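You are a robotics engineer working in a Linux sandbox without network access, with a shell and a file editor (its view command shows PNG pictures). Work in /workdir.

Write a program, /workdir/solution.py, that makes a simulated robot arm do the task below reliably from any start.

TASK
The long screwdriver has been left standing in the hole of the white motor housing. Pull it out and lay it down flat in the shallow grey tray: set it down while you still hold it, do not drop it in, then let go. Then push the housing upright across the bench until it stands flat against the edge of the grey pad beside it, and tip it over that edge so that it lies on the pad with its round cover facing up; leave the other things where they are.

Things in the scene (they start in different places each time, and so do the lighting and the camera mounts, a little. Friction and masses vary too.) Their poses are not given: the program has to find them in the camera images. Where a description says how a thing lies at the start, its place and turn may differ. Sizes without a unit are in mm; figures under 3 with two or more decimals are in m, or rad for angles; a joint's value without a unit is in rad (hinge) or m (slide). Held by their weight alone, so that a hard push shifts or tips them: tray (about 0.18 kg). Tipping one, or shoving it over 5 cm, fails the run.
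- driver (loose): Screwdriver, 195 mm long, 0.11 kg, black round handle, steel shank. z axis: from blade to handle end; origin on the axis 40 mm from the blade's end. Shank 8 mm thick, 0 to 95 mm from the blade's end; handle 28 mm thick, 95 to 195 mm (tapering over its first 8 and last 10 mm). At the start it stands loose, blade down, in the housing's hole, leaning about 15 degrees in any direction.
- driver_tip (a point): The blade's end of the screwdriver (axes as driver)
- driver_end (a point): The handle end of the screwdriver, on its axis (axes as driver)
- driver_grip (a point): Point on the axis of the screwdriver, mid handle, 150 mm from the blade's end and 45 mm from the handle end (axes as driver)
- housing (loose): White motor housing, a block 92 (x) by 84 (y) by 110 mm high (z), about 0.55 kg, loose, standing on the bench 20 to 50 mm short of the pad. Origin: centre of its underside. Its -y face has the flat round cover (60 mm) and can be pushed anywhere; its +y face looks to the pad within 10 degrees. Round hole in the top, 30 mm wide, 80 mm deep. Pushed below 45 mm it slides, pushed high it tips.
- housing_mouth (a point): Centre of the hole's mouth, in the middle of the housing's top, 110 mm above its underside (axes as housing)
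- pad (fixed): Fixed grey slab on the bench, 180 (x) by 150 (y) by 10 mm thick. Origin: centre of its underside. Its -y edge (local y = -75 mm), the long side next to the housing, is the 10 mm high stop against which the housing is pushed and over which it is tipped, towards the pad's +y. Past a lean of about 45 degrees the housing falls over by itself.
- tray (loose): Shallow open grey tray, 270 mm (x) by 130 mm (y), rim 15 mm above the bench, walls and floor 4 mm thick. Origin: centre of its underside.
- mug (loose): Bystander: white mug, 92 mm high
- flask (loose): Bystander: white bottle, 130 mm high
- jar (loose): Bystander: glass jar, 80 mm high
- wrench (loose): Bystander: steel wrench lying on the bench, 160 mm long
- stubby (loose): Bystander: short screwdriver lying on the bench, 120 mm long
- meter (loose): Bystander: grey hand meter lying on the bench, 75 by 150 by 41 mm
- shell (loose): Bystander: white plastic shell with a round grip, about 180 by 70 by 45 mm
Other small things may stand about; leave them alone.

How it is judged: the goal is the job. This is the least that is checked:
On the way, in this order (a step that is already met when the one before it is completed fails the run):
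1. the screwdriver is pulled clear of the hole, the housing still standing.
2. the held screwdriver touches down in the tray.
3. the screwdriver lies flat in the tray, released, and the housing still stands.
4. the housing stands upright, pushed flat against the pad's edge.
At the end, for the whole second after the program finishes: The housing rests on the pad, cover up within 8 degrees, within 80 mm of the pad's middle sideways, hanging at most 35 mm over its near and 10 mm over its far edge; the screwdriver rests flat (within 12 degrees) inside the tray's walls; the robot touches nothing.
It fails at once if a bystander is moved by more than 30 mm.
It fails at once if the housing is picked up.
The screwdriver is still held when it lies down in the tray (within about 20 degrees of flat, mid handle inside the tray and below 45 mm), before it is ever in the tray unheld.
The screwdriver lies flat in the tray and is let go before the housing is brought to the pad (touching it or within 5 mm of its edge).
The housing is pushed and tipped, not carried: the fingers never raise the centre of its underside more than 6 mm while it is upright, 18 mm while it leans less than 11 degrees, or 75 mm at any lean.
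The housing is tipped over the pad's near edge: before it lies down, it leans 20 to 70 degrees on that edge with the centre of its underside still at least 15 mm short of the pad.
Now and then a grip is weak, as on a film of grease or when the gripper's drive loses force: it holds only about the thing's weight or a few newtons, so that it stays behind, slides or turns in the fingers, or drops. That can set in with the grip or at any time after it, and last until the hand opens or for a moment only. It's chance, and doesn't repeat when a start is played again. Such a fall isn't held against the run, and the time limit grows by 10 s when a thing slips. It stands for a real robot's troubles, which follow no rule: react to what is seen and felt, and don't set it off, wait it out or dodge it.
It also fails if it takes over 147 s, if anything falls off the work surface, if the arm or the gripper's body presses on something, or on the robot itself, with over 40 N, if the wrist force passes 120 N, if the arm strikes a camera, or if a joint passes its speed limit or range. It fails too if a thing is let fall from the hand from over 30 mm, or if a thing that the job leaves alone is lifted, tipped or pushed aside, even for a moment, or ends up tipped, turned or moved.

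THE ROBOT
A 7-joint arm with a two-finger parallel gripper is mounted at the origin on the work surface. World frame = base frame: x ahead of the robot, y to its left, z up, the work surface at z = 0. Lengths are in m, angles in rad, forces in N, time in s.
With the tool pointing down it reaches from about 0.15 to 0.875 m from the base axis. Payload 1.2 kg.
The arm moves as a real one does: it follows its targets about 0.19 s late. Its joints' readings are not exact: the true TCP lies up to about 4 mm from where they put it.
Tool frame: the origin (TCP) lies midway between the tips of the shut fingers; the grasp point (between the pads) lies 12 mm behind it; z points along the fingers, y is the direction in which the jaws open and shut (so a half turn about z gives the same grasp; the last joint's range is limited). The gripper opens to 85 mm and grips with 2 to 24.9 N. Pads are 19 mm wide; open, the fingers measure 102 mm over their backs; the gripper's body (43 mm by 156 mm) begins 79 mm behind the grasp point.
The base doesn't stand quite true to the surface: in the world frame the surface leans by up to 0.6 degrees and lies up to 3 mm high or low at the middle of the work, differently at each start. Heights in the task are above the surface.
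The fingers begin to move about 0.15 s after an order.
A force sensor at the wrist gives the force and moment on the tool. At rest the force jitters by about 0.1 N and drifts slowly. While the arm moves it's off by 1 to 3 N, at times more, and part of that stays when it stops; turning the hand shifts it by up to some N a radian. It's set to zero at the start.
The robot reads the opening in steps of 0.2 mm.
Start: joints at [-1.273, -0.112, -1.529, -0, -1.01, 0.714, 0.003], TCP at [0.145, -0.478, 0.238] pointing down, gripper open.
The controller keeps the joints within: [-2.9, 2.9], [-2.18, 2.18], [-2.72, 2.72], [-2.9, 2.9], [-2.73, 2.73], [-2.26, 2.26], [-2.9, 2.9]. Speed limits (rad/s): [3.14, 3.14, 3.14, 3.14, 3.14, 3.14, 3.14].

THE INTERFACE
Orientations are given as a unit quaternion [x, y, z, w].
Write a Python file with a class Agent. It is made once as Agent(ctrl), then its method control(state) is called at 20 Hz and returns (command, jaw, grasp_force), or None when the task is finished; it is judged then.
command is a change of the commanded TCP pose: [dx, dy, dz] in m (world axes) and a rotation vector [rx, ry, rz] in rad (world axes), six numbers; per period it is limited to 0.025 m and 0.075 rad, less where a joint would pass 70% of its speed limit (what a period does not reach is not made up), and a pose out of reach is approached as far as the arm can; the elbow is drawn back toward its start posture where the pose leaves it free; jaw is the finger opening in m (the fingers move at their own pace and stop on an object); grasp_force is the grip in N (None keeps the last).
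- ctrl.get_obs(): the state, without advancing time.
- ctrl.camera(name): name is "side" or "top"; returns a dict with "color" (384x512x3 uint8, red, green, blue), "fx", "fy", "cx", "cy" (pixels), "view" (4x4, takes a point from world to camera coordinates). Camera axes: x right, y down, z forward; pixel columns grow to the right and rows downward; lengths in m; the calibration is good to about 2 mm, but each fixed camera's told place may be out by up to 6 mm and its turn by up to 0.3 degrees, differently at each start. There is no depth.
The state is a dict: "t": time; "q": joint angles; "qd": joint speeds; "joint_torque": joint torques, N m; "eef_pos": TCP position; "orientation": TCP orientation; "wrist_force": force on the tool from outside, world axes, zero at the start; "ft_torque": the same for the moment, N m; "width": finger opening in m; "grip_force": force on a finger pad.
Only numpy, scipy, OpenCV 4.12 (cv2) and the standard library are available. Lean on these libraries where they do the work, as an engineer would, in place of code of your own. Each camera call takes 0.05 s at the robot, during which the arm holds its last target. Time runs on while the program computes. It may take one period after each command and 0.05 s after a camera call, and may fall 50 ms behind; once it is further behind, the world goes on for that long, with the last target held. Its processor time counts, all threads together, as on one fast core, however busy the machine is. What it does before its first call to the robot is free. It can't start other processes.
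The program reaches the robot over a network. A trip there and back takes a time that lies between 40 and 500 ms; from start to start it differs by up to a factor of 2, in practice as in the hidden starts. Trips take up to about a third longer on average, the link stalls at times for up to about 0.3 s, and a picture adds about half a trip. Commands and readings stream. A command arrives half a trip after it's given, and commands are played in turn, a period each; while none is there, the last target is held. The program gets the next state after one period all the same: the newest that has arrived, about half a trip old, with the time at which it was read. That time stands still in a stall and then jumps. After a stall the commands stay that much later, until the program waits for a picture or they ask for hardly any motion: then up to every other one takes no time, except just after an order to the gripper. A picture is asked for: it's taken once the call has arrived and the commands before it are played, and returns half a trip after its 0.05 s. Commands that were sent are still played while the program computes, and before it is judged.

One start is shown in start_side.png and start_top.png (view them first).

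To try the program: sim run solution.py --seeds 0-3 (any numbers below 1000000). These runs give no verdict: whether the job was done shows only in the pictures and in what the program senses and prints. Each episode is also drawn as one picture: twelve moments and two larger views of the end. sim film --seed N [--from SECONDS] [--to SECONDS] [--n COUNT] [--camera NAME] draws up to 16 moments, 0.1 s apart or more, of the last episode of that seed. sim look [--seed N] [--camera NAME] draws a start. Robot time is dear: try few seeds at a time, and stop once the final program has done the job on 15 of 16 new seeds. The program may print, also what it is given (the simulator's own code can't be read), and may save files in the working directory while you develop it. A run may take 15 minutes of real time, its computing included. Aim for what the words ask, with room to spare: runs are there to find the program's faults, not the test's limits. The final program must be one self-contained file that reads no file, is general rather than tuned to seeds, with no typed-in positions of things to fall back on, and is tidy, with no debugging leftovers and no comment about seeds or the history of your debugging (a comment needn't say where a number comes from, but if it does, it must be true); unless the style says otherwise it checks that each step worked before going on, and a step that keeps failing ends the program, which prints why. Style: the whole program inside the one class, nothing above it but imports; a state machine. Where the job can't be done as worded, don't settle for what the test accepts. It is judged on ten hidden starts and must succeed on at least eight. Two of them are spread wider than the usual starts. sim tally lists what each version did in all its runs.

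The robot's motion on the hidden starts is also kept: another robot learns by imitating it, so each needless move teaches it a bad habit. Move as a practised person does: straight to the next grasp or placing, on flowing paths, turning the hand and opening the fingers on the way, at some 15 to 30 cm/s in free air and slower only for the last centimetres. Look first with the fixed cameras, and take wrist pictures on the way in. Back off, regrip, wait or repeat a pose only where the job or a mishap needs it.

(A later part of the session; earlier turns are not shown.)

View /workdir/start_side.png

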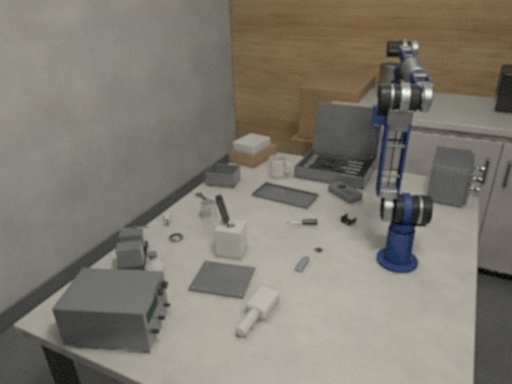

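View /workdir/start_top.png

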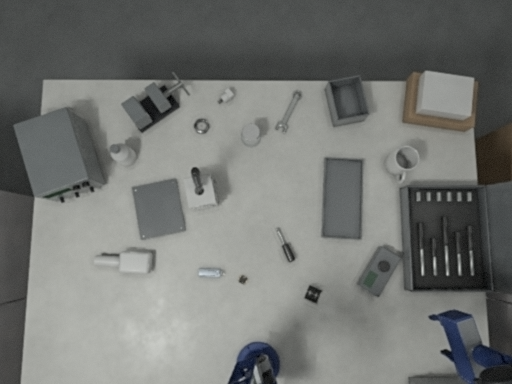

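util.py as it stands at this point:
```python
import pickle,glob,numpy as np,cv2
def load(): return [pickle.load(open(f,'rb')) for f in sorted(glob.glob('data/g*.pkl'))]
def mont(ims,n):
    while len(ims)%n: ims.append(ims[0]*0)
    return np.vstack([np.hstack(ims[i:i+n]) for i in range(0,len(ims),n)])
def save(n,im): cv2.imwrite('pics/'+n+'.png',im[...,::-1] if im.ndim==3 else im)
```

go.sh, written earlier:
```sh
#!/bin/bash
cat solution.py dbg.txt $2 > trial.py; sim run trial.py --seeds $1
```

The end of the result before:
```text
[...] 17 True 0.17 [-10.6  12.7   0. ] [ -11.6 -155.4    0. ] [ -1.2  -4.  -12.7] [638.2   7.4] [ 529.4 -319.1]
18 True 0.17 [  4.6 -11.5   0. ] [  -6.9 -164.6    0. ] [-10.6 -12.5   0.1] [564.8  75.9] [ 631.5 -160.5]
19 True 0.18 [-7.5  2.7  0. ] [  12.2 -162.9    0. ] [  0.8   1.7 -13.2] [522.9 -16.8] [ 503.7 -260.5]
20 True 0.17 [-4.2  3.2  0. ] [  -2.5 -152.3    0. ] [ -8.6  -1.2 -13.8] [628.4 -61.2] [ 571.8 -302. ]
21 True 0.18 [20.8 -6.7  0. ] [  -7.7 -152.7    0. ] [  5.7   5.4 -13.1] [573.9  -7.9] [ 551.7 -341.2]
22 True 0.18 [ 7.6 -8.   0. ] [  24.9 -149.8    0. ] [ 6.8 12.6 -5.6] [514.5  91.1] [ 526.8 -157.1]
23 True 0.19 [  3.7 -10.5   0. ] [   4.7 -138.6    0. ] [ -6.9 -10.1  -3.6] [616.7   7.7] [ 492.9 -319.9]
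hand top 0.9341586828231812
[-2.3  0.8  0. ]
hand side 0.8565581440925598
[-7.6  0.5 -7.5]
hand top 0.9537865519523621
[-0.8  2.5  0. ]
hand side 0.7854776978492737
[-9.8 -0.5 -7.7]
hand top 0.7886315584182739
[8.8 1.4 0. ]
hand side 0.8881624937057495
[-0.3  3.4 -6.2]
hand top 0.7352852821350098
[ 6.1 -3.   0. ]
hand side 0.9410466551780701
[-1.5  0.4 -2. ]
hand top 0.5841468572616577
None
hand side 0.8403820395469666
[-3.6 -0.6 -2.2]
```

```bash
cd /workdir; ./go.sh 0-1
```

```text
seed 0: ran (26.92 s, 0.25 s of it while the program computed)
  peaks (forces smoothed over 0.04 s; joint_speed as a share of its limit): {'wrist_N': 20.5, 'joint_speed': 0.46}
  printed:
      0.00 s  survey
      1.12 s  grasp_standing
    hand top 0.8948168754577637
      7.45 s  carry
     11.93 s  lay
    touch True [ 1.56936800e-03 -1.59880514e-03  5.74743368e-05]
     14.38 s  release
     15.41 s  push
    push True 0.02876575274116632 0.022240725823118583
     20.42 s  tip
    logs/r17088_4738.pkl to_arm [-6.5  5.6 -0. ]
seed 1: ran (27.98 s, 0.17 s of it while the program computed)
  peaks (forces smoothed over 0.04 s; joint_speed as a share of its limit): {'wrist_N': 19.65, 'joint_speed': 0.47}
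  printed:
      0.00 s  survey
      1.26 s  grasp_standing
    hand top 0.8605784773826599
      7.67 s  carry
     12.57 s  lay
    touch True [ 0.00138482 -0.00112312 -0.00172187]
     15.18 s  release
     16.27 s  push
    push True 0.025851137967820466 0.020214103862676427
     21.32 s  tip
    logs/r17083_4739.pkl to_arm [-0.1 -2.9 -0. ]
seed 0 drawn, picture: /workdir/pics/film_27_0.png
seed 1 drawn, picture: /workdir/pics/film_27_1.png
2 run
```

View /workdir/pics/film_27_0.png

```bash
cd /workdir; cat > show.py <<'E'
from util import *; import sys
from scipy.spatial.transform import Rotation as R
def crop(v,P,W=121,Z=4):
    x=v['view']@np.r_[P,1]; u=(v['fx']*x[0]/x[2]+v['cx'],v['fy']*x[1]/x[2]+v['cy'])
    return cv2.resize(cv2.getRectSubPix(v['color'],(W,W),u),None,fx=Z,fy=Z,interpolation=cv2.INTER_CUBIC)
def trace(f,t0,t1,n=2):
    np.set_printoptions(precision=2,suppress=True,linewidth=200)
    d=pickle.load(open(f,'rb')); ev=dict(d['ev'])
    for i,(st,p,r,j) in enumerate(d['log']):
        if i in ev: print('--',ev[i])
        if t0<=st['t']<=t1 and i%n==0: print('%.2f'%st['t'],np.round(p*1e3,1),np.round(st['eef_pos']*1e3,1),st['wrist_force'].round(1),st['ft_torque'].round(2),'%.1f %.1f'%(st['width']*1e3,st['grip_force']))
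if __name__=='__main__':
    ims=[]
    for f in sys.argv[1:]:
        d=pickle.load(open(f,'rb'))
        for p in d['pics'][2:]: ims.append(crop(p[2],p[3]['eef_pos'],97))
    save('m1',mont(ims,5))
E
python3 show.py logs/r*.pkl; python3 -c "
from show import *
trace('logs/r17088_4738.pkl',4.5,27)"
```

View /workdir/pics/m1.png

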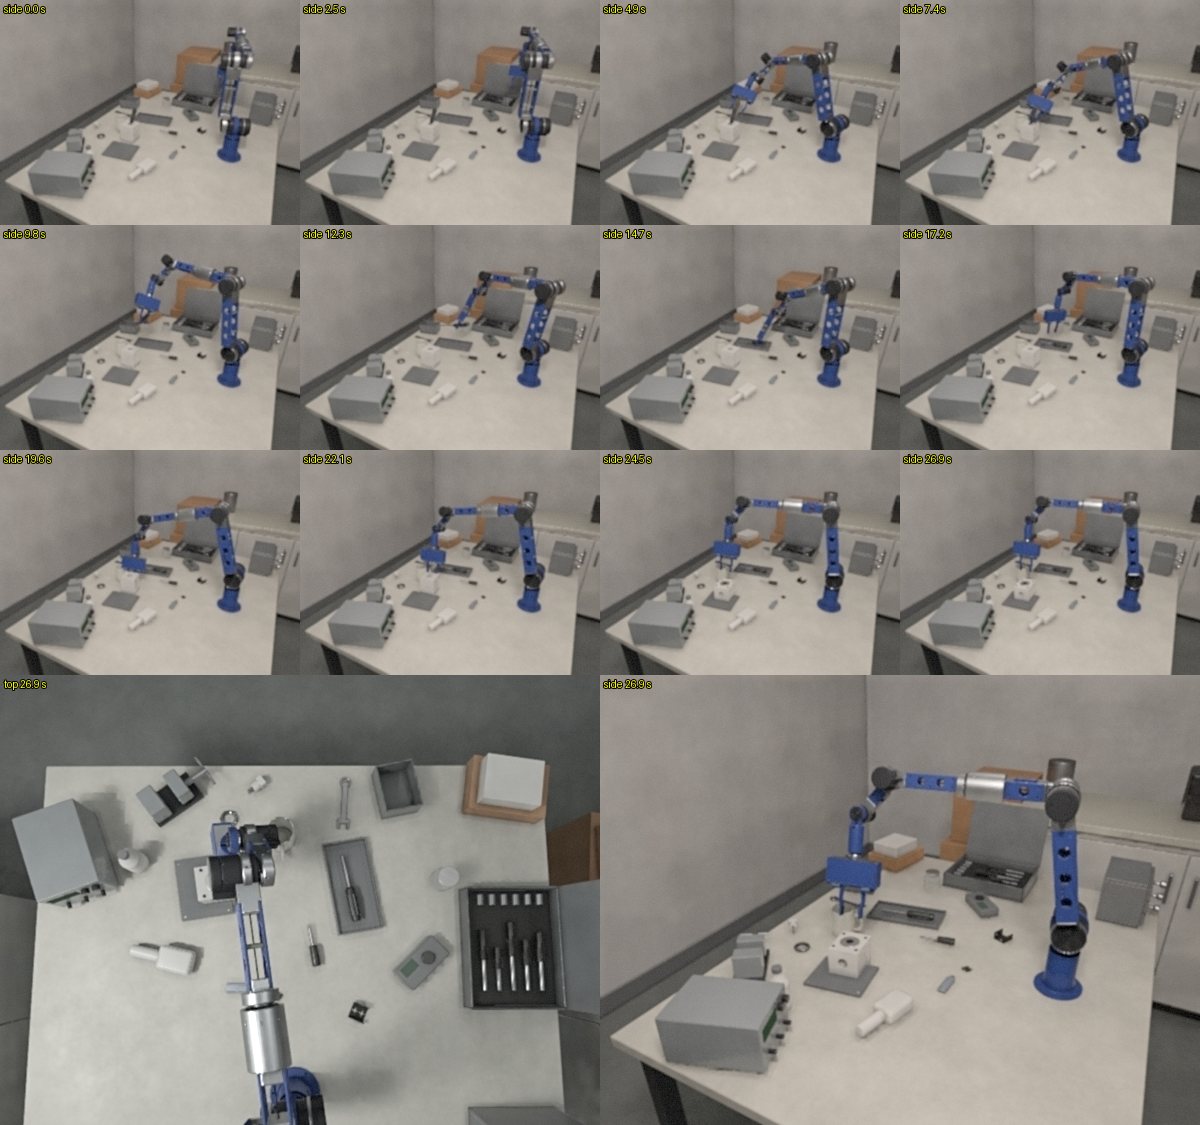

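```text
-- grasp_standing
4.57 [586.1  92.9 171.4] [566.3  18.9 205.8] [ 0.5 -1.3  4.1] [-0.28  0.04  0.01] 70.1 0.0
4.67 [586.1  93.  171.4] [576.7  37.  202.3] [-0.3 -2.3  3.8] [-0.3   0.05  0.02] 70.1 0.0
4.77 [586.1  93.  171.4] [583.4  52.6 198.2] [-0.6 -2.5  4.8] [-0.27  0.02  0.01] 70.1 0.0
4.87 [586.1  93.  171.4] [585.   66.1 191.1] [-0.  -2.   4.8] [-0.28  0.04  0.01] 70.1 0.0
5.65 [584.5  89.9 175. ] [584.6  89.1 175.5] [-0.4 -1.7  4.9] [-0.28  0.05  0.03] 70.1 0.0
5.74 [584.   94.2 172.5] [584.5  89.3 175.5] [ 0.  -1.8  4.8] [-0.29  0.04  0.02] 70.1 0.0
5.85 [583.  101.9 168. ] [584.5  89.4 175.5] [-0.2 -1.9  4.7] [-0.28  0.06  0.02] 70.1 0.0
5.94 [581.9 110.5 163. ] [584.5  89.4 175.5] [-0.2 -1.8  4.5] [-0.28  0.04  0.02] 70.1 0.0
6.05 [580.9 119.1 157.9] [584.5  89.5 175.5] [-0.3 -2.   4.8] [-0.29  0.04  0.03] 70.1 0.0
6.13 [579.8 127.5 153. ] [584.5  89.5 175.5] [-0.3 -1.9  4.8] [-0.27  0.03  0.03] 70.1 0.0
6.25 [579.  134.  149.2] [584.4  90.3 175.3] [-0.3 -2.   4.9] [-0.29  0.03  0.02] 70.1 0.0
6.35 [578.7 136.5 147.7] [584.2  92.1 173.7] [-0.2 -1.8  5.2] [-0.26  0.05  0.02] 70.1 0.0
6.44 [578.7 136.7 147.6] [584.1  95.1 170.2] [-0.6 -2.7  4.3] [-0.33  0.05  0.03] 70.1 0.0
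6.53 [578.7 136.7 147.6] [582.6 103.6 166.6] [-0.9 -2.4  5. ] [-0.29  0.06  0.05] 70.1 0.0
6.65 [578.7 136.7 147.6] [581.2 115.1 161.1] [ 0.1 -2.   4.5] [-0.29  0.04  0.03] 70.1 0.0
6.75 [578.7 136.7 147.6] [579.8 125.5 156.3] [-0.1 -1.9  5. ] [-0.29  0.03  0.03] 70.1 0.0
6.85 [578.7 136.7 147.6] [578.7 132.7 152.2] [ 0.4 -1.9  4.9] [-0.28  0.03  0.02] 70.1 0.0
6.95 [578.7 136.7 147.6] [578.2 136.3 149.8] [-0.5 -1.5  5.1] [-0.29  0.06  0.03] 70.1 0.0
7.05 [578.7 136.7 147.6] [578.4 137.3 148.7] [-0.2 -2.   4.9] [-0.29  0.05  0.03] 70.1 0.0
7.15 [578.7 136.7 147.6] [578.6 137.4 148.4] [-0.4 -1.8  4.6] [-0.28  0.05  0.02] 64.7 0.0
7.24 [578.7 136.7 147.6] [578.6 137.4 148.3] [-0.1 -1.7  4.7] [-0.29  0.05  0.03] 53.8 0.0
7.35 [578.7 136.7 147.6] [578.6 137.4 148.3] [-0.1 -1.4  5. ] [-0.28  0.06  0.04] 40.0 0.0
-- carry
7.45 [578.7 136.7 147.6] [580.4 137.5 148.8] [ 2.1 -0.9  6.3] [-0.12 -0.15 -0.23] 27.2 22.8
7.55 [578.6 136.7 148.4] [580.1 137.2 148.8] [ 1.1 -1.5  5.6] [-0.15 -0.09 -0.14] 27.0 24.9
7.65 [578.2 136.7 151.1] [580.  137.3 148.7] [ 1.4 -1.8  5.7] [-0.12 -0.12 -0.19] 27.0 24.9
7.75 [577.5 136.8 156.4] [579.9 137.3 148.7] [ 1.7 -1.5  5.6] [-0.1  -0.18 -0.22] 27.0 24.9
7.83 [576.3 136.8 165.1] [579.8 137.3 148.7] [ 1.8 -1.5  6.2] [-0.08 -0.21 -0.26] 27.0 24.9
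7.95 [574.6 136.8 177.9] [579.1 137.2 148.7] [ 1.9 -1.4  6.1] [-0.05 -0.19 -0.24] 27.0 24.9
8.04 [572.2 136.8 195.3] [579.1 137.2 148.7] [ 1.7 -1.3  6.2] [-0.03 -0.21 -0.27] 27.0 24.9
8.15 [569.5 136.9 215.8] [578.9 137.2 148.7] [ 2.  -1.3  5.9] [-0.06 -0.26 -0.27] 27.0 24.9
8.23 [566.5 136.9 237.6] [577.8 137.1 149. ] [ 1.3 -1.5  4.2] [-0.36 -0.15 -0.16] 27.0 24.9
8.35 [563.6 136.9 259.2] [576.3 136.9 152.3] [ 0.7 -2.3  3.8] [-0.46 -0.13 -0.15] 27.0 24.9
8.43 [560.9 135.5 278.5] [575.1 136.9 156.4] [ 1.3 -2.   3.2] [-0.48 -0.16 -0.18] 27.0 24.9
8.55 [559.  130.2 291.1] [572.  137.4 169.7] [-0.1 -2.   2.8] [-0.5   0.04  0.01] 27.0 24.8
8.62 [558.  119.7 294.9] [570.8 137.8 181.1] [-0.2 -2.8  2.4] [-0.51  0.04  0.05] 27.0 24.8
8.75 [557.8 105.4 292. ] [569.4 137.8 204.9] [ 0.6 -1.5  3.3] [-0.48  0.05  0.01] 27.0 24.8
8.84 [557.8  89.6 286.7] [567.5 137.6 224.3] [-0.5 -1.7  3. ] [-0.46  0.03  0.05] 27.0 24.8
8.95 [557.9  73.7 281.2] [564.8 137.4 247.6] [-1.5 -2.3  3.1] [-0.46  0.04  0.03] 27.0 24.8
9.05 [557.9  57.9 275.7] [562.2 136.3 267.5] [-1.  -2.4  3.6] [-0.46  0.05  0.06] 27.0 24.8
9.13 [558.   42.  270.2] [560.5 133.9 281.2] [-0.1 -1.5  4.3] [-0.41  0.03  0.01] 27.0 24.8
9.24 [558.   26.1 264.6] [556.6 126.5 290.9] [-1.1 -0.9  3.5] [-0.38  0.07  0.07] 27.0 24.8
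9.34 [558.1  10.2 259.1] [556.  114.4 292.7] [-0.  -1.1  3.1] [-0.46  0.01 -0.01] 27.0 24.8
9.44 [558.1  -5.6 253.6] [554.8 100.  291.2] [-1.7 -0.6  4.3] [-0.41  0.04  0.04] 27.0 24.8
9.55 [558.1 -21.5 248.1] [554.7  83.6 286. ] [-1.8 -0.8  2.6] [-0.39  0.07  0.06] 27.0 24.8
9.65 [558.2 -37.4 242.6] [554.4  68.1 279.5] [-1.6 -1.7  2.7] [-0.4   0.06  0.06] 27.0 24.8
9.74 [558.2 -53.3 237.1] [554.1  53.8 274.3] [-3.  -0.7  2.1] [-0.38  0.07  0.06] 27.0 24.8
9.85 [558.3 -69.2 231.6] [554.   37.2 268.3] [-3.3 -0.5  2. ] [-0.35  0.1   0.05] 27.0 24.9
9.95 [558.3 -85.  226. ] [555.5  20.9 264.9] [-3.8 -0.4  1.2] [-0.32  0.13  0.05] 27.0 24.9
10.05 [ 558.4 -100.9  220.4] [555.8   5.1 260.5] [-4.4  0.1  0.5] [-0.29  0.18  0.05] 27.0 24.9
10.14 [ 558.4 -116.1  214.1] [555.9  -9.3 255.6] [-4.3 -0.2 -0.4] [-0.28  0.2   0.04] 27.0 24.9
10.25 [ 558.5 -129.7  206. ] [555.8 -26.3 249.6] [-6.  -0.7  0.1] [-0.26  0.24  0.04] 27.0 24.9
10.33 [ 558.5 -141.5  195.7] [555.8 -39.4 245. ] [-4.5 -1.5 -1.1] [-0.24  0.27  0.01] 27.0 24.9
10.45 [ 558.5 -151.9  183.7] [554.  -56.4 238.4] [-6.  -0.6 -1.5] [-0.18  0.34  0.02] 27.0 24.9
10.55 [ 558.6 -161.6  171.4] [554.6 -72.  232.9] [-4.9 -2.1 -1. ] [-0.21  0.33 -0.03] 27.0 24.9
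10.65 [ 558.6 -170.   160.9] [554.5 -87.3 227.1] [-5.2 -2.8 -1.3] [-0.18  0.39 -0.03] 27.0 24.9
10.74 [ 558.6 -175.5  153.9] [ 554.5 -101.2  221.6] [-5.4 -3.4 -1.9] [-0.16  0.42 -0.04] 27.0 24.9
10.85 [ 558.6 -178.   150.7] [ 554.5 -116.5  213.6] [-6.3 -3.6 -3.2] [-0.16  0.45 -0.06] 27.0 24.9
10.95 [ 558.6 -178.5  150. ] [ 554.4 -129.7  204.3] [-5.3 -3.8 -2.9] [-0.18  0.48 -0.08] 27.0 24.9
11.05 [ 558.6 -178.6  150. ] [ 554.3 -141.   193.9] [-5.2 -3.2 -3. ] [-0.15  0.51 -0.08] 27.0 24.9
11.15 [ 558.6 -178.6  150. ] [ 555.  -151.5  183.8] [-6.1 -3.4 -3.5] [-0.16  0.48 -0.08] 27.0 24.9
-- lay
11.24 [ 558.6 -177.1  150.5] [ 555.7 -160.6  173.7] [-5.9 -3.1 -3.5] [-0.15  0.51 -0.09] 27.0 24.9
12.03 [ 558.6 -177.2  147.5] [ 559.  -176.1  150.7] [-5.8 -3.8 -3.5] [-0.15  0.5  -0.08] 27.0 24.9
12.14 [ 558.6 -177.3  137.5] [ 559.1 -175.7  150.6] [-5.5 -3.4 -3.4] [-0.11  0.49 -0.08] 27.0 24.9
12.23 [ 558.6 -177.5  120.5] [ 559.1 -176.2  150.7] [-5.6 -3.2 -3.2] [-0.13  0.49 -0.07] 27.0 24.9
12.33 [ 558.6 -177.7  100.7] [ 559.1 -176.3  150.7] [-5.5 -3.  -2.9] [-0.13  0.49 -0.07] 27.0 24.9
12.43 [ 558.6 -177.9   80.7] [ 558.9 -177.   150.7] [-5.9 -3.1 -3.1] [-0.14  0.49 -0.08] 27.0 24.9
12.54 [ 558.6 -178.1   60.8] [ 558.7 -177.5  150.3] [-5.7 -3.3 -3.1] [-0.11  0.48 -0.08] 27.0 24.9
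12.62 [ 558.6 -178.3   42.4] [ 558.8 -178.1  148.6] [-5.7 -3.3 -2.7] [-0.13  0.49 -0.09] 27.0 24.9
12.73 [ 558.6 -178.5   29.6] [ 559.  -178.8  141.4] [-6.  -3.7 -2.4] [-0.13  0.49 -0.08] 27.0 24.9
12.82 [ 558.6 -178.5   24.3] [ 558.9 -178.8  129.5] [-5.7 -3.5 -2.8] [-0.14  0.47 -0.08] 27.0 24.9
12.93 [ 558.6 -178.6   23.5] [ 558.6 -178.8  110.4] [-5.8 -3.5 -3.1] [-0.15  0.5  -0.09] 27.0 24.9
13.03 [ 558.6 -178.6   21.7] [ 558.5 -178.9   91.1] [-5.6 -3.7 -2.7] [-0.13  0.5  -0.09] 27.0 24.9
13.13 [ 558.6 -178.6   19.9] [ 558.6 -179.1   71.6] [-5.8 -3.5 -2.6] [-0.14  0.5  -0.08] 27.0 24.9
13.24 [ 558.6 -178.6   18.1] [ 558.3 -179.1   51.5] [-5.8 -3.3 -3.7] [-0.16  0.51 -0.08] 27.0 24.9
13.32 [ 558.6 -178.6   16.3] [ 558.  -179.1   40. ] [-5.5 -3.9 -3.6] [-0.14  0.52 -0.09] 27.0 24.9
13.44 [ 558.6 -178.6   14.5] [ 558.  -179.2   28.5] [-6.2 -2.9 -3.4] [-0.12  0.51 -0.09] 27.0 24.9
13.53 [ 558.6 -178.6   12.7] [ 558.5 -179.6   25.3] [-5.8 -2.9 -3.5] [-0.12  0.5  -0.07] 27.0 24.9
13.64 [ 558.6 -178.6   10.9] [ 558.9 -179.8   23.2] [-5.8 -3.7 -3.5] [-0.15  0.48 -0.09] 27.0 24.9
13.74 [ 558.6 -178.6    9.1] [ 558.9 -179.7   21.2] [-5.6 -3.5 -3.1] [-0.15  0.48 -0.08] 27.0 24.9
13.84 [ 558.6 -178.6    7.3] [ 558.8 -179.7   19.2] [-5.8 -3.6 -3.2] [-0.14  0.5  -0.08] 27.0 24.9
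13.94 [ 558.6 -178.6    5.5] [ 558.7 -179.6   17.3] [-6.1 -3.3 -3.1] [-0.13  0.52 -0.09] 27.0 24.9
14.03 [ 558.6 -178.6    3.7] [ 558.6 -179.6   15.6] [-6.  -3.1 -2.9] [-0.14  0.5  -0.06] 27.0 24.9
14.13 [ 558.6 -178.6    1.9] [ 558.5 -179.6   13.8] [-5.7 -3.3 -3.2] [-0.13  0.51 -0.09] 27.0 24.9
14.24 [ 558.6 -178.6    0.1] [ 558.5 -179.6   11.8] [-6.2 -3.4 -2. ] [-0.13  0.47 -0.08] 27.0 25.6
14.34 [ 558.6 -178.6   -1.7] [ 559.5 -179.9   11.6] [-7.5 -3.   1.9] [ 0.02  0.47 -0.02] 27.0 27.3
-- release
14.43 [ 558.6 -178.6   -1.7] [ 560.8 -180.3   11.5] [-8.2 -3.   5.2] [0.13 0.37 0.01] 27.0 29.3
14.53 [ 558.6 -178.6   -1.7] [ 562.2 -180.7   11.4] [-8.5 -2.8  8.1] [0.15 0.34 0.03] 27.0 30.3
14.64 [ 558.6 -178.6   -1.7] [ 563.8 -181.1   11.4] [-9.4 -2.4 10.3] [0.31 0.22 0.11] 27.0 31.8
-- push
14.73 [ 558.6 -178.6   -1.6] [ 565.1 -181.5   11.3] [-9.8 -2.4 12.7] [0.31 0.18 0.1 ] 27.0 32.8
15.51 [ 558.6 -178.6    0.9] [ 571.  -193.9   11.8] [-8.4 -6.5 13.1] [-0.03 -0.13 -0.18] 51.9 7.7
15.60 [ 558.6 -178.6    8.9] [ 571.  -193.9   11.8] [-8.5 -6.8 13.5] [-0.03 -0.14 -0.19] 51.9 7.7
15.72 [ 558.7 -178.1   22.4] [ 571.  -193.9   11.8] [-8.3 -6.3 13.2] [-0.03 -0.13 -0.18] 51.9 7.7
15.81 [ 559.3 -175.3   38.3] [ 571.  -193.9   11.8] [-8.4 -6.7 13.3] [-0.03 -0.13 -0.17] 51.9 7.7
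15.92 [ 560.7 -169.2   54.3] [ 571.  -193.9   11.8] [-8.5 -6.6 13.3] [-0.01 -0.12 -0.19] 51.9 7.7
16.02 [ 562.7 -160.8   70.4] [ 571.  -193.9   11.8] [-8.4 -6.4 13.3] [-0.04 -0.12 -0.19] 51.9 7.7
16.12 [ 564.7 -151.9   86.4] [ 570.9 -193.9   12. ] [-5.4 -6.1  8.4] [-0.19 -0.32 -0.28] 51.9 5.3
16.21 [ 566.7 -143.   102.4] [ 567.1 -190.6   12. ] [-3.8 -4.9  1.3] [-0.13 -0.13 -0.22] 51.9 1.9
16.32 [ 568.8 -134.   118.4] [ 553.9 -181.6   12.6] [-7.1 -3.  -2.9] [-0.1   0.52 -0.05] 52.1 0.0
16.40 [ 571.1 -124.   132.4] [ 553.  -178.2   21.2] [-6.7 -3.8 -2.2] [-0.12  0.42 -0.1 ] 52.1 0.0
16.51 [ 574.4 -111.2  141.4] [ 555.1 -174.    38. ] [-5.6 -2.6 -1.5] [-0.11  0.37 -0.06] 52.1 0.0
16.62 [578.7 -95.2 144.6] [ 557.3 -166.4   55.1] [-5.8 -3.1 -1.9] [-0.09  0.36 -0.05] 52.1 0.0
16.71 [583.6 -77.6 145. ] [ 559.2 -159.    69.3] [-5.7 -1.6 -1.4] [-0.09  0.36 -0.06] 52.1 0.0
16.81 [588.5 -59.8 145. ] [ 562.4 -149.8   83.6] [-5.2 -1.6 -0.6] [-0.06  0.32 -0.06] 52.1 0.0
16.91 [593.4 -42.  145. ] [ 563.7 -141.9   96.7] [-4.3 -1.4 -1.3] [-0.04  0.29 -0.03] 52.1 0.0
17.01 [598.3 -24.2 145. ] [ 565.6 -135.4  111.4] [-4.5 -2.1 -0.4] [-0.07  0.3  -0.03] 52.1 0.0
17.12 [603.2  -6.4 145. ] [ 568.5 -126.3  125.8] [-4.2 -0.4  0.7] [-0.04  0.23 -0.01] 52.1 0.0
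17.22 [608.   11.2 144.8] [ 572.1 -114.4  134.8] [-3.7 -0.8 -0.4] [-0.04  0.19 -0.01] 52.1 0.0
17.32 [612.1  27.  141.9] [576.1 -99.2 139.2] [-3.6 -0.3  0.1] [-0.03  0.18 -0.01] 52.1 0.0
17.42 [614.3  38.1 132.4] [580.6 -82.6 140.7] [-3.4 -0.  -0.9] [-0.03  0.16 -0.02] 52.1 0.0
17.50 [614.5  44.5 116. ] [584.7 -67.7 141.1] [-2.6  0.5  0.3] [-0.04  0.14  0.01] 52.1 0.0
17.61 [614.   48.8  96.7] [590.1 -47.  141.3] [-1.7  1.2  0.3] [-0.04  0.09  0.02] 52.1 0.0
17.71 [613.3  52.9  77.5] [595.2 -26.9 141.5] [-2.6  0.7  0.7] [ 0.01  0.05 -0.01] 52.1 0.0
17.82 [612.8  56.1  61. ] [601.8  -9.3 141.3] [-0.6 -0.4  0.9] [-0.06  0.02 -0.01] 52.1 0.0
17.92 [612.6  57.8  49.3] [606.1   8.2 140.4] [0.  1.3 1.2] [-0.06  0.02  0.  ] 52.1 0.0
18.02 [612.5  58.3  41.8] [610.2  23.  136.5] [-0.5  0.6  0.9] [-0.07 -0.02 -0.03] 52.1 0.0
18.12 [612.4  58.9  36.5] [612.4  34.1 128.1] [0.2 0.5 1.2] [-0.07  0.02  0.01] 52.1 0.0
18.21 [612.1  60.9  33.3] [615.6  40.8 117. ] [ 0.1 -0.3  1.2] [-0.08 -0.04 -0.01] 52.1 0.0
18.31 [611.5  64.5  32.1] [614.8  46.3  99.3] [ 0.8 -0.3  1.7] [-0.09 -0.03 -0.  ] 52.1 0.0
18.42 [610.9  68.9  32. ] [613.7  51.   79.4] [0.2 0.3 1.5] [-0.09 -0.02 -0.  ] 52.1 0.0
18.50 [610.2  73.4  32. ] [612.9  53.8  65.8] [ 0.3 -0.2  0.8] [-0.08 -0.02  0.  ] 52.1 0.0
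18.62 [609.5  77.8  32. ] [612.4  56.1  51.6] [0.3 0.6 1.1] [-0.11 -0.02 -0.01] 52.1 0.0
18.72 [608.8  82.2  32. ] [612.5  56.9  43.5] [0.7 0.1 1.2] [-0.11 -0.03 -0.  ] 52.1 0.0
18.82 [608.1  86.7  32. ] [612.4  58.   38. ] [0.6 0.7 1.1] [-0.1  -0.04 -0.  ] 52.1 0.0
18.92 [607.4  91.   32. ] [612.1  59.8  34.6] [1. 0. 1.] [-0.11 -0.03 -0.01] 52.1 0.0
19.02 [606.9  94.4  32. ] [611.7  62.5  32.9] [ 0.8 -0.5  1. ] [-0.09 -0.02  0.01] 52.1 0.0
19.12 [606.6  96.2  32. ] [611.9  64.2  31.9] [ 1.  -1.1  2.5] [-0.24 -0.1  -0.04] 52.1 0.6
19.22 [606.6  96.6  32. ] [612.   68.2  31. ] [ 1.5 -1.   2.6] [-0.27 -0.21 -0.09] 52.1 0.7
19.32 [606.4  97.5  32. ] [610.3  74.1  30.3] [ 1.2 -1.4  1.9] [-0.25 -0.16 -0.08] 52.1 0.6
19.42 [606.1  99.3  32. ] [609.2  79.6  30.5] [ 1.5 -1.1  1.5] [-0.25 -0.17 -0.08] 52.1 0.5
19.52 [605.9 101.1  32. ] [607.4  84.8  30.5] [ 1.  -1.2  1.5] [-0.3  -0.11 -0.01] 52.1 0.6
19.62 [605.6 102.8  32. ] [606.5  89.5  30.6] [ 1.2 -0.7  0.5] [-0.29 -0.12  0.  ] 52.1 0.5
19.72 [605.3 104.6  32. ] [605.8  93.   30.8] [ 0.5 -0.9  0.6] [-0.31 -0.06  0.  ] 52.1 0.5
19.81 [605.  106.4  32. ] [605.5  94.8  31. ] [ 1.  -0.9  0.1] [-0.31 -0.07  0.01] 52.1 0.5
19.90 [604.8 108.2  32. ] [605.5  95.8  31.2] [ 0.2 -1.1  0.1] [-0.34 -0.05  0.01] 52.1 0.5
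20.02 [604.5 110.   32. ] [605.5  97.4  31.5] [ 0.7 -0.9 -0.1] [-0.33 -0.06  0.02] 52.1 0.5
20.12 [604.2 111.7  32. ] [605.5  97.7  31.5] [ 0.4 -3.7  0.5] [-0.85 -0.03  0.1 ] 52.1 1.9
20.22 [603.9 113.5  32. ] [605.5  97.8  31.5] [ 0.3 -5.9  0.7] [-1.21  0.01  0.16] 52.1 2.9
20.32 [603.7 115.3  32. ] [605.5  97.9  31.5] [ 0.4 -7.6  1.1] [-1.47  0.04  0.22] 52.1 3.7
-- tip
20.42 [603.5 116.1  32. ] [605.5  98.   31.5] [ 0.3 -9.1  1.3] [-1.73  0.06  0.25] 52.1 4.4
20.52 [603.7 114.5  32. ] [605.5  98.   31.5] [  0.2 -10.6   1.6] [-1.99  0.09  0.32] 52.1 5.1
20.62 [604.3 110.1  31.9] [605.5  98.1  31.5] [  0.4 -12.    1.8] [-2.25  0.12  0.38] 52.1 5.8
20.71 [605.  104.3  31.8] [605.5  98.1  31.6] [  0.4 -13.2   1.9] [-2.47  0.12  0.42] 52.1 6.4
20.81 [605.8  98.3  31.7] [605.5  98.2  31.6] [  0.2 -14.9   2.4] [-2.73  0.13  0.44] 52.1 7.2
20.92 [606.5  92.8  32.5] [605.5  98.2  31.7] [  0.1 -16.3   2.8] [-3.01  0.14  0.5 ] 52.1 7.9
21.01 [606.9  89.2  37.9] [605.5  98.3  31.8] [  0.3 -16.8   2.7] [-3.08  0.14  0.53] 52.1 8.1
21.10 [607.   88.1  49.5] [605.5  98.3  31.8] [  0.3 -16.6   3. ] [-3.06  0.14  0.51] 52.1 8.0
21.21 [607.   88.1  63.4] [605.5  98.1  31.8] [  0.4 -12.9   1.6] [-2.4   0.12  0.41] 52.1 6.2
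21.32 [607.   88.3  76.9] [605.5  98.   32.2] [ 0.2 -7.1 -0.1] [-1.52  0.07  0.25] 52.1 3.6
21.41 [606.7  90.1  86.5] [605.5  97.9  32.7] [ 0.3 -2.3 -0.3] [-0.71 -0.06  0.12] 52.1 1.4
21.52 [606.   94.6  90.2] [604.9  96.9  33.2] [0.8 0.2 1.2] [-0.07 -0.06 -0.01] 52.1 0.0
21.60 [605.2 100.   92.7] [604.1  95.3  34.9] [1.1 0.1 0.9] [-0.09 -0.05 -0.01] 52.1 0.0
21.72 [604.4 105.2  96.8] [604.   93.   41.8] [0.7 0.1 0.7] [-0.1  -0.02 -0.01] 52.1 0.0
21.81 [603.6 110.5 101.3] [605.1  91.6  52.7] [0.9 0.3 0.8] [-0.1  -0.05 -0.  ] 52.1 0.0
21.91 [602.7 116.1 105.4] [606.3  90.6  66.7] [ 0.8 -0.   2. ] [-0.08 -0.02  0.  ] 52.1 0.0
22.02 [601.8 121.9 109.2] [607.   90.3  79.5] [0.9 0.2 1.3] [-0.09 -0.03 -0.02] 52.1 0.0
22.10 [600.9 127.9 112.6] [606.9  90.7  85.7] [ 0.7 -0.2  1.9] [-0.11 -0.02 -0.  ] 52.1 0.0
22.22 [599.9 134.1 115.7] [606.   92.6  90.2] [ 0.8 -1.   0.9] [-0.17 -0.03  0.  ] 52.1 0.0
22.32 [598.9 140.5 118.3] [605.   97.9  93.6] [ 1.3 -2.1  0.6] [-0.57 -0.12  0.06] 52.1 1.2
22.42 [597.9 147.  120.6] [604.4 102.5  98. ] [ 0.8 -3.1  1.6] [-0.63 -0.05  0.09] 52.1 1.5
22.52 [596.9 153.7 122.5] [603.5 108.4 103. ] [ 0.6 -2.7  2.9] [-0.63  0.02  0.12] 52.1 1.8
22.61 [595.8 160.5 123.9] [602.7 114.3 107.3] [-0.1 -3.9  4.1] [-0.63  0.02  0.08] 52.1 2.1
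22.72 [594.8 167.3 125. ] [601.6 121.9 112. ] [ 0.8 -4.1  5.4] [-0.58  0.01  0.06] 52.1 2.4
22.79 [593.7 174.2 125.6] [600.9 127.  114.8] [ 0.6 -4.   6.1] [-0.54  0.11  0.07] 52.1 2.7
22.91 [592.6 181.1 125.8] [599.8 135.3 118.5] [ 0.1 -3.2  7.4] [-0.42  0.12  0.07] 52.1 2.7
23.02 [591.6 188.  125.6] [598.6 143.3 121.4] [-0.  -2.4  6.9] [-0.26  0.1   0.03] 52.1 2.4
23.11 [590.5 194.9 125. ] [597.6 150.2 123.4] [ 0.3 -1.8  6.3] [-0.16  0.07  0.01] 52.1 2.1
23.22 [589.5 201.3 124.4] [596.4 158.2 124.9] [ 0.6 -0.8  6. ] [-0.01  0.   -0.01] 52.1 1.8
23.32 [589.  204.2 128.1] [595.3 165.1 125.7] [ 0.8 -0.5  6. ] [ 0.06  0.   -0.01] 52.1 1.8
23.41 [589.5 201.4 139.1] [594.4 171.3 125.9] [ 0.5 -0.1  5.5] [ 0.15 -0.01  0.  ] 52.1 1.4
23.52 [590.4 195.7 153.6] [591.4 178.  125.3] [0.3 0.6 1. ] [-0.12 -0.02  0.  ] 52.1 0.0
23.62 [591.1 190.9 165.9] [590.8 185.5 125.4] [ 0.6 -0.1  0.9] [-0.12 -0.02 -0.  ] 52.1 0.0
23.71 [591.5 188.5 171.8] [590.7 193.  125.6] [ 0.  -0.3  1.3] [-0.13 -0.01  0.  ] 52.1 0.0
23.82 [591.5 188.2 172.7] [588.9 198.7 125.7] [1. 0. 1.] [-0.09 -0.03 -0.01] 52.1 0.0
23.92 [591.5 188.2 172.7] [588.9 201.9 125.8] [1.3 0.1 0.7] [-0.07 -0.08 -0.01] 52.1 0.0
24.02 [591.5 188.2 172.7] [586.8 201.2 130.6] [0.2 0.8 0. ] [-0.1  -0.03 -0.01] 52.1 0.0
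```

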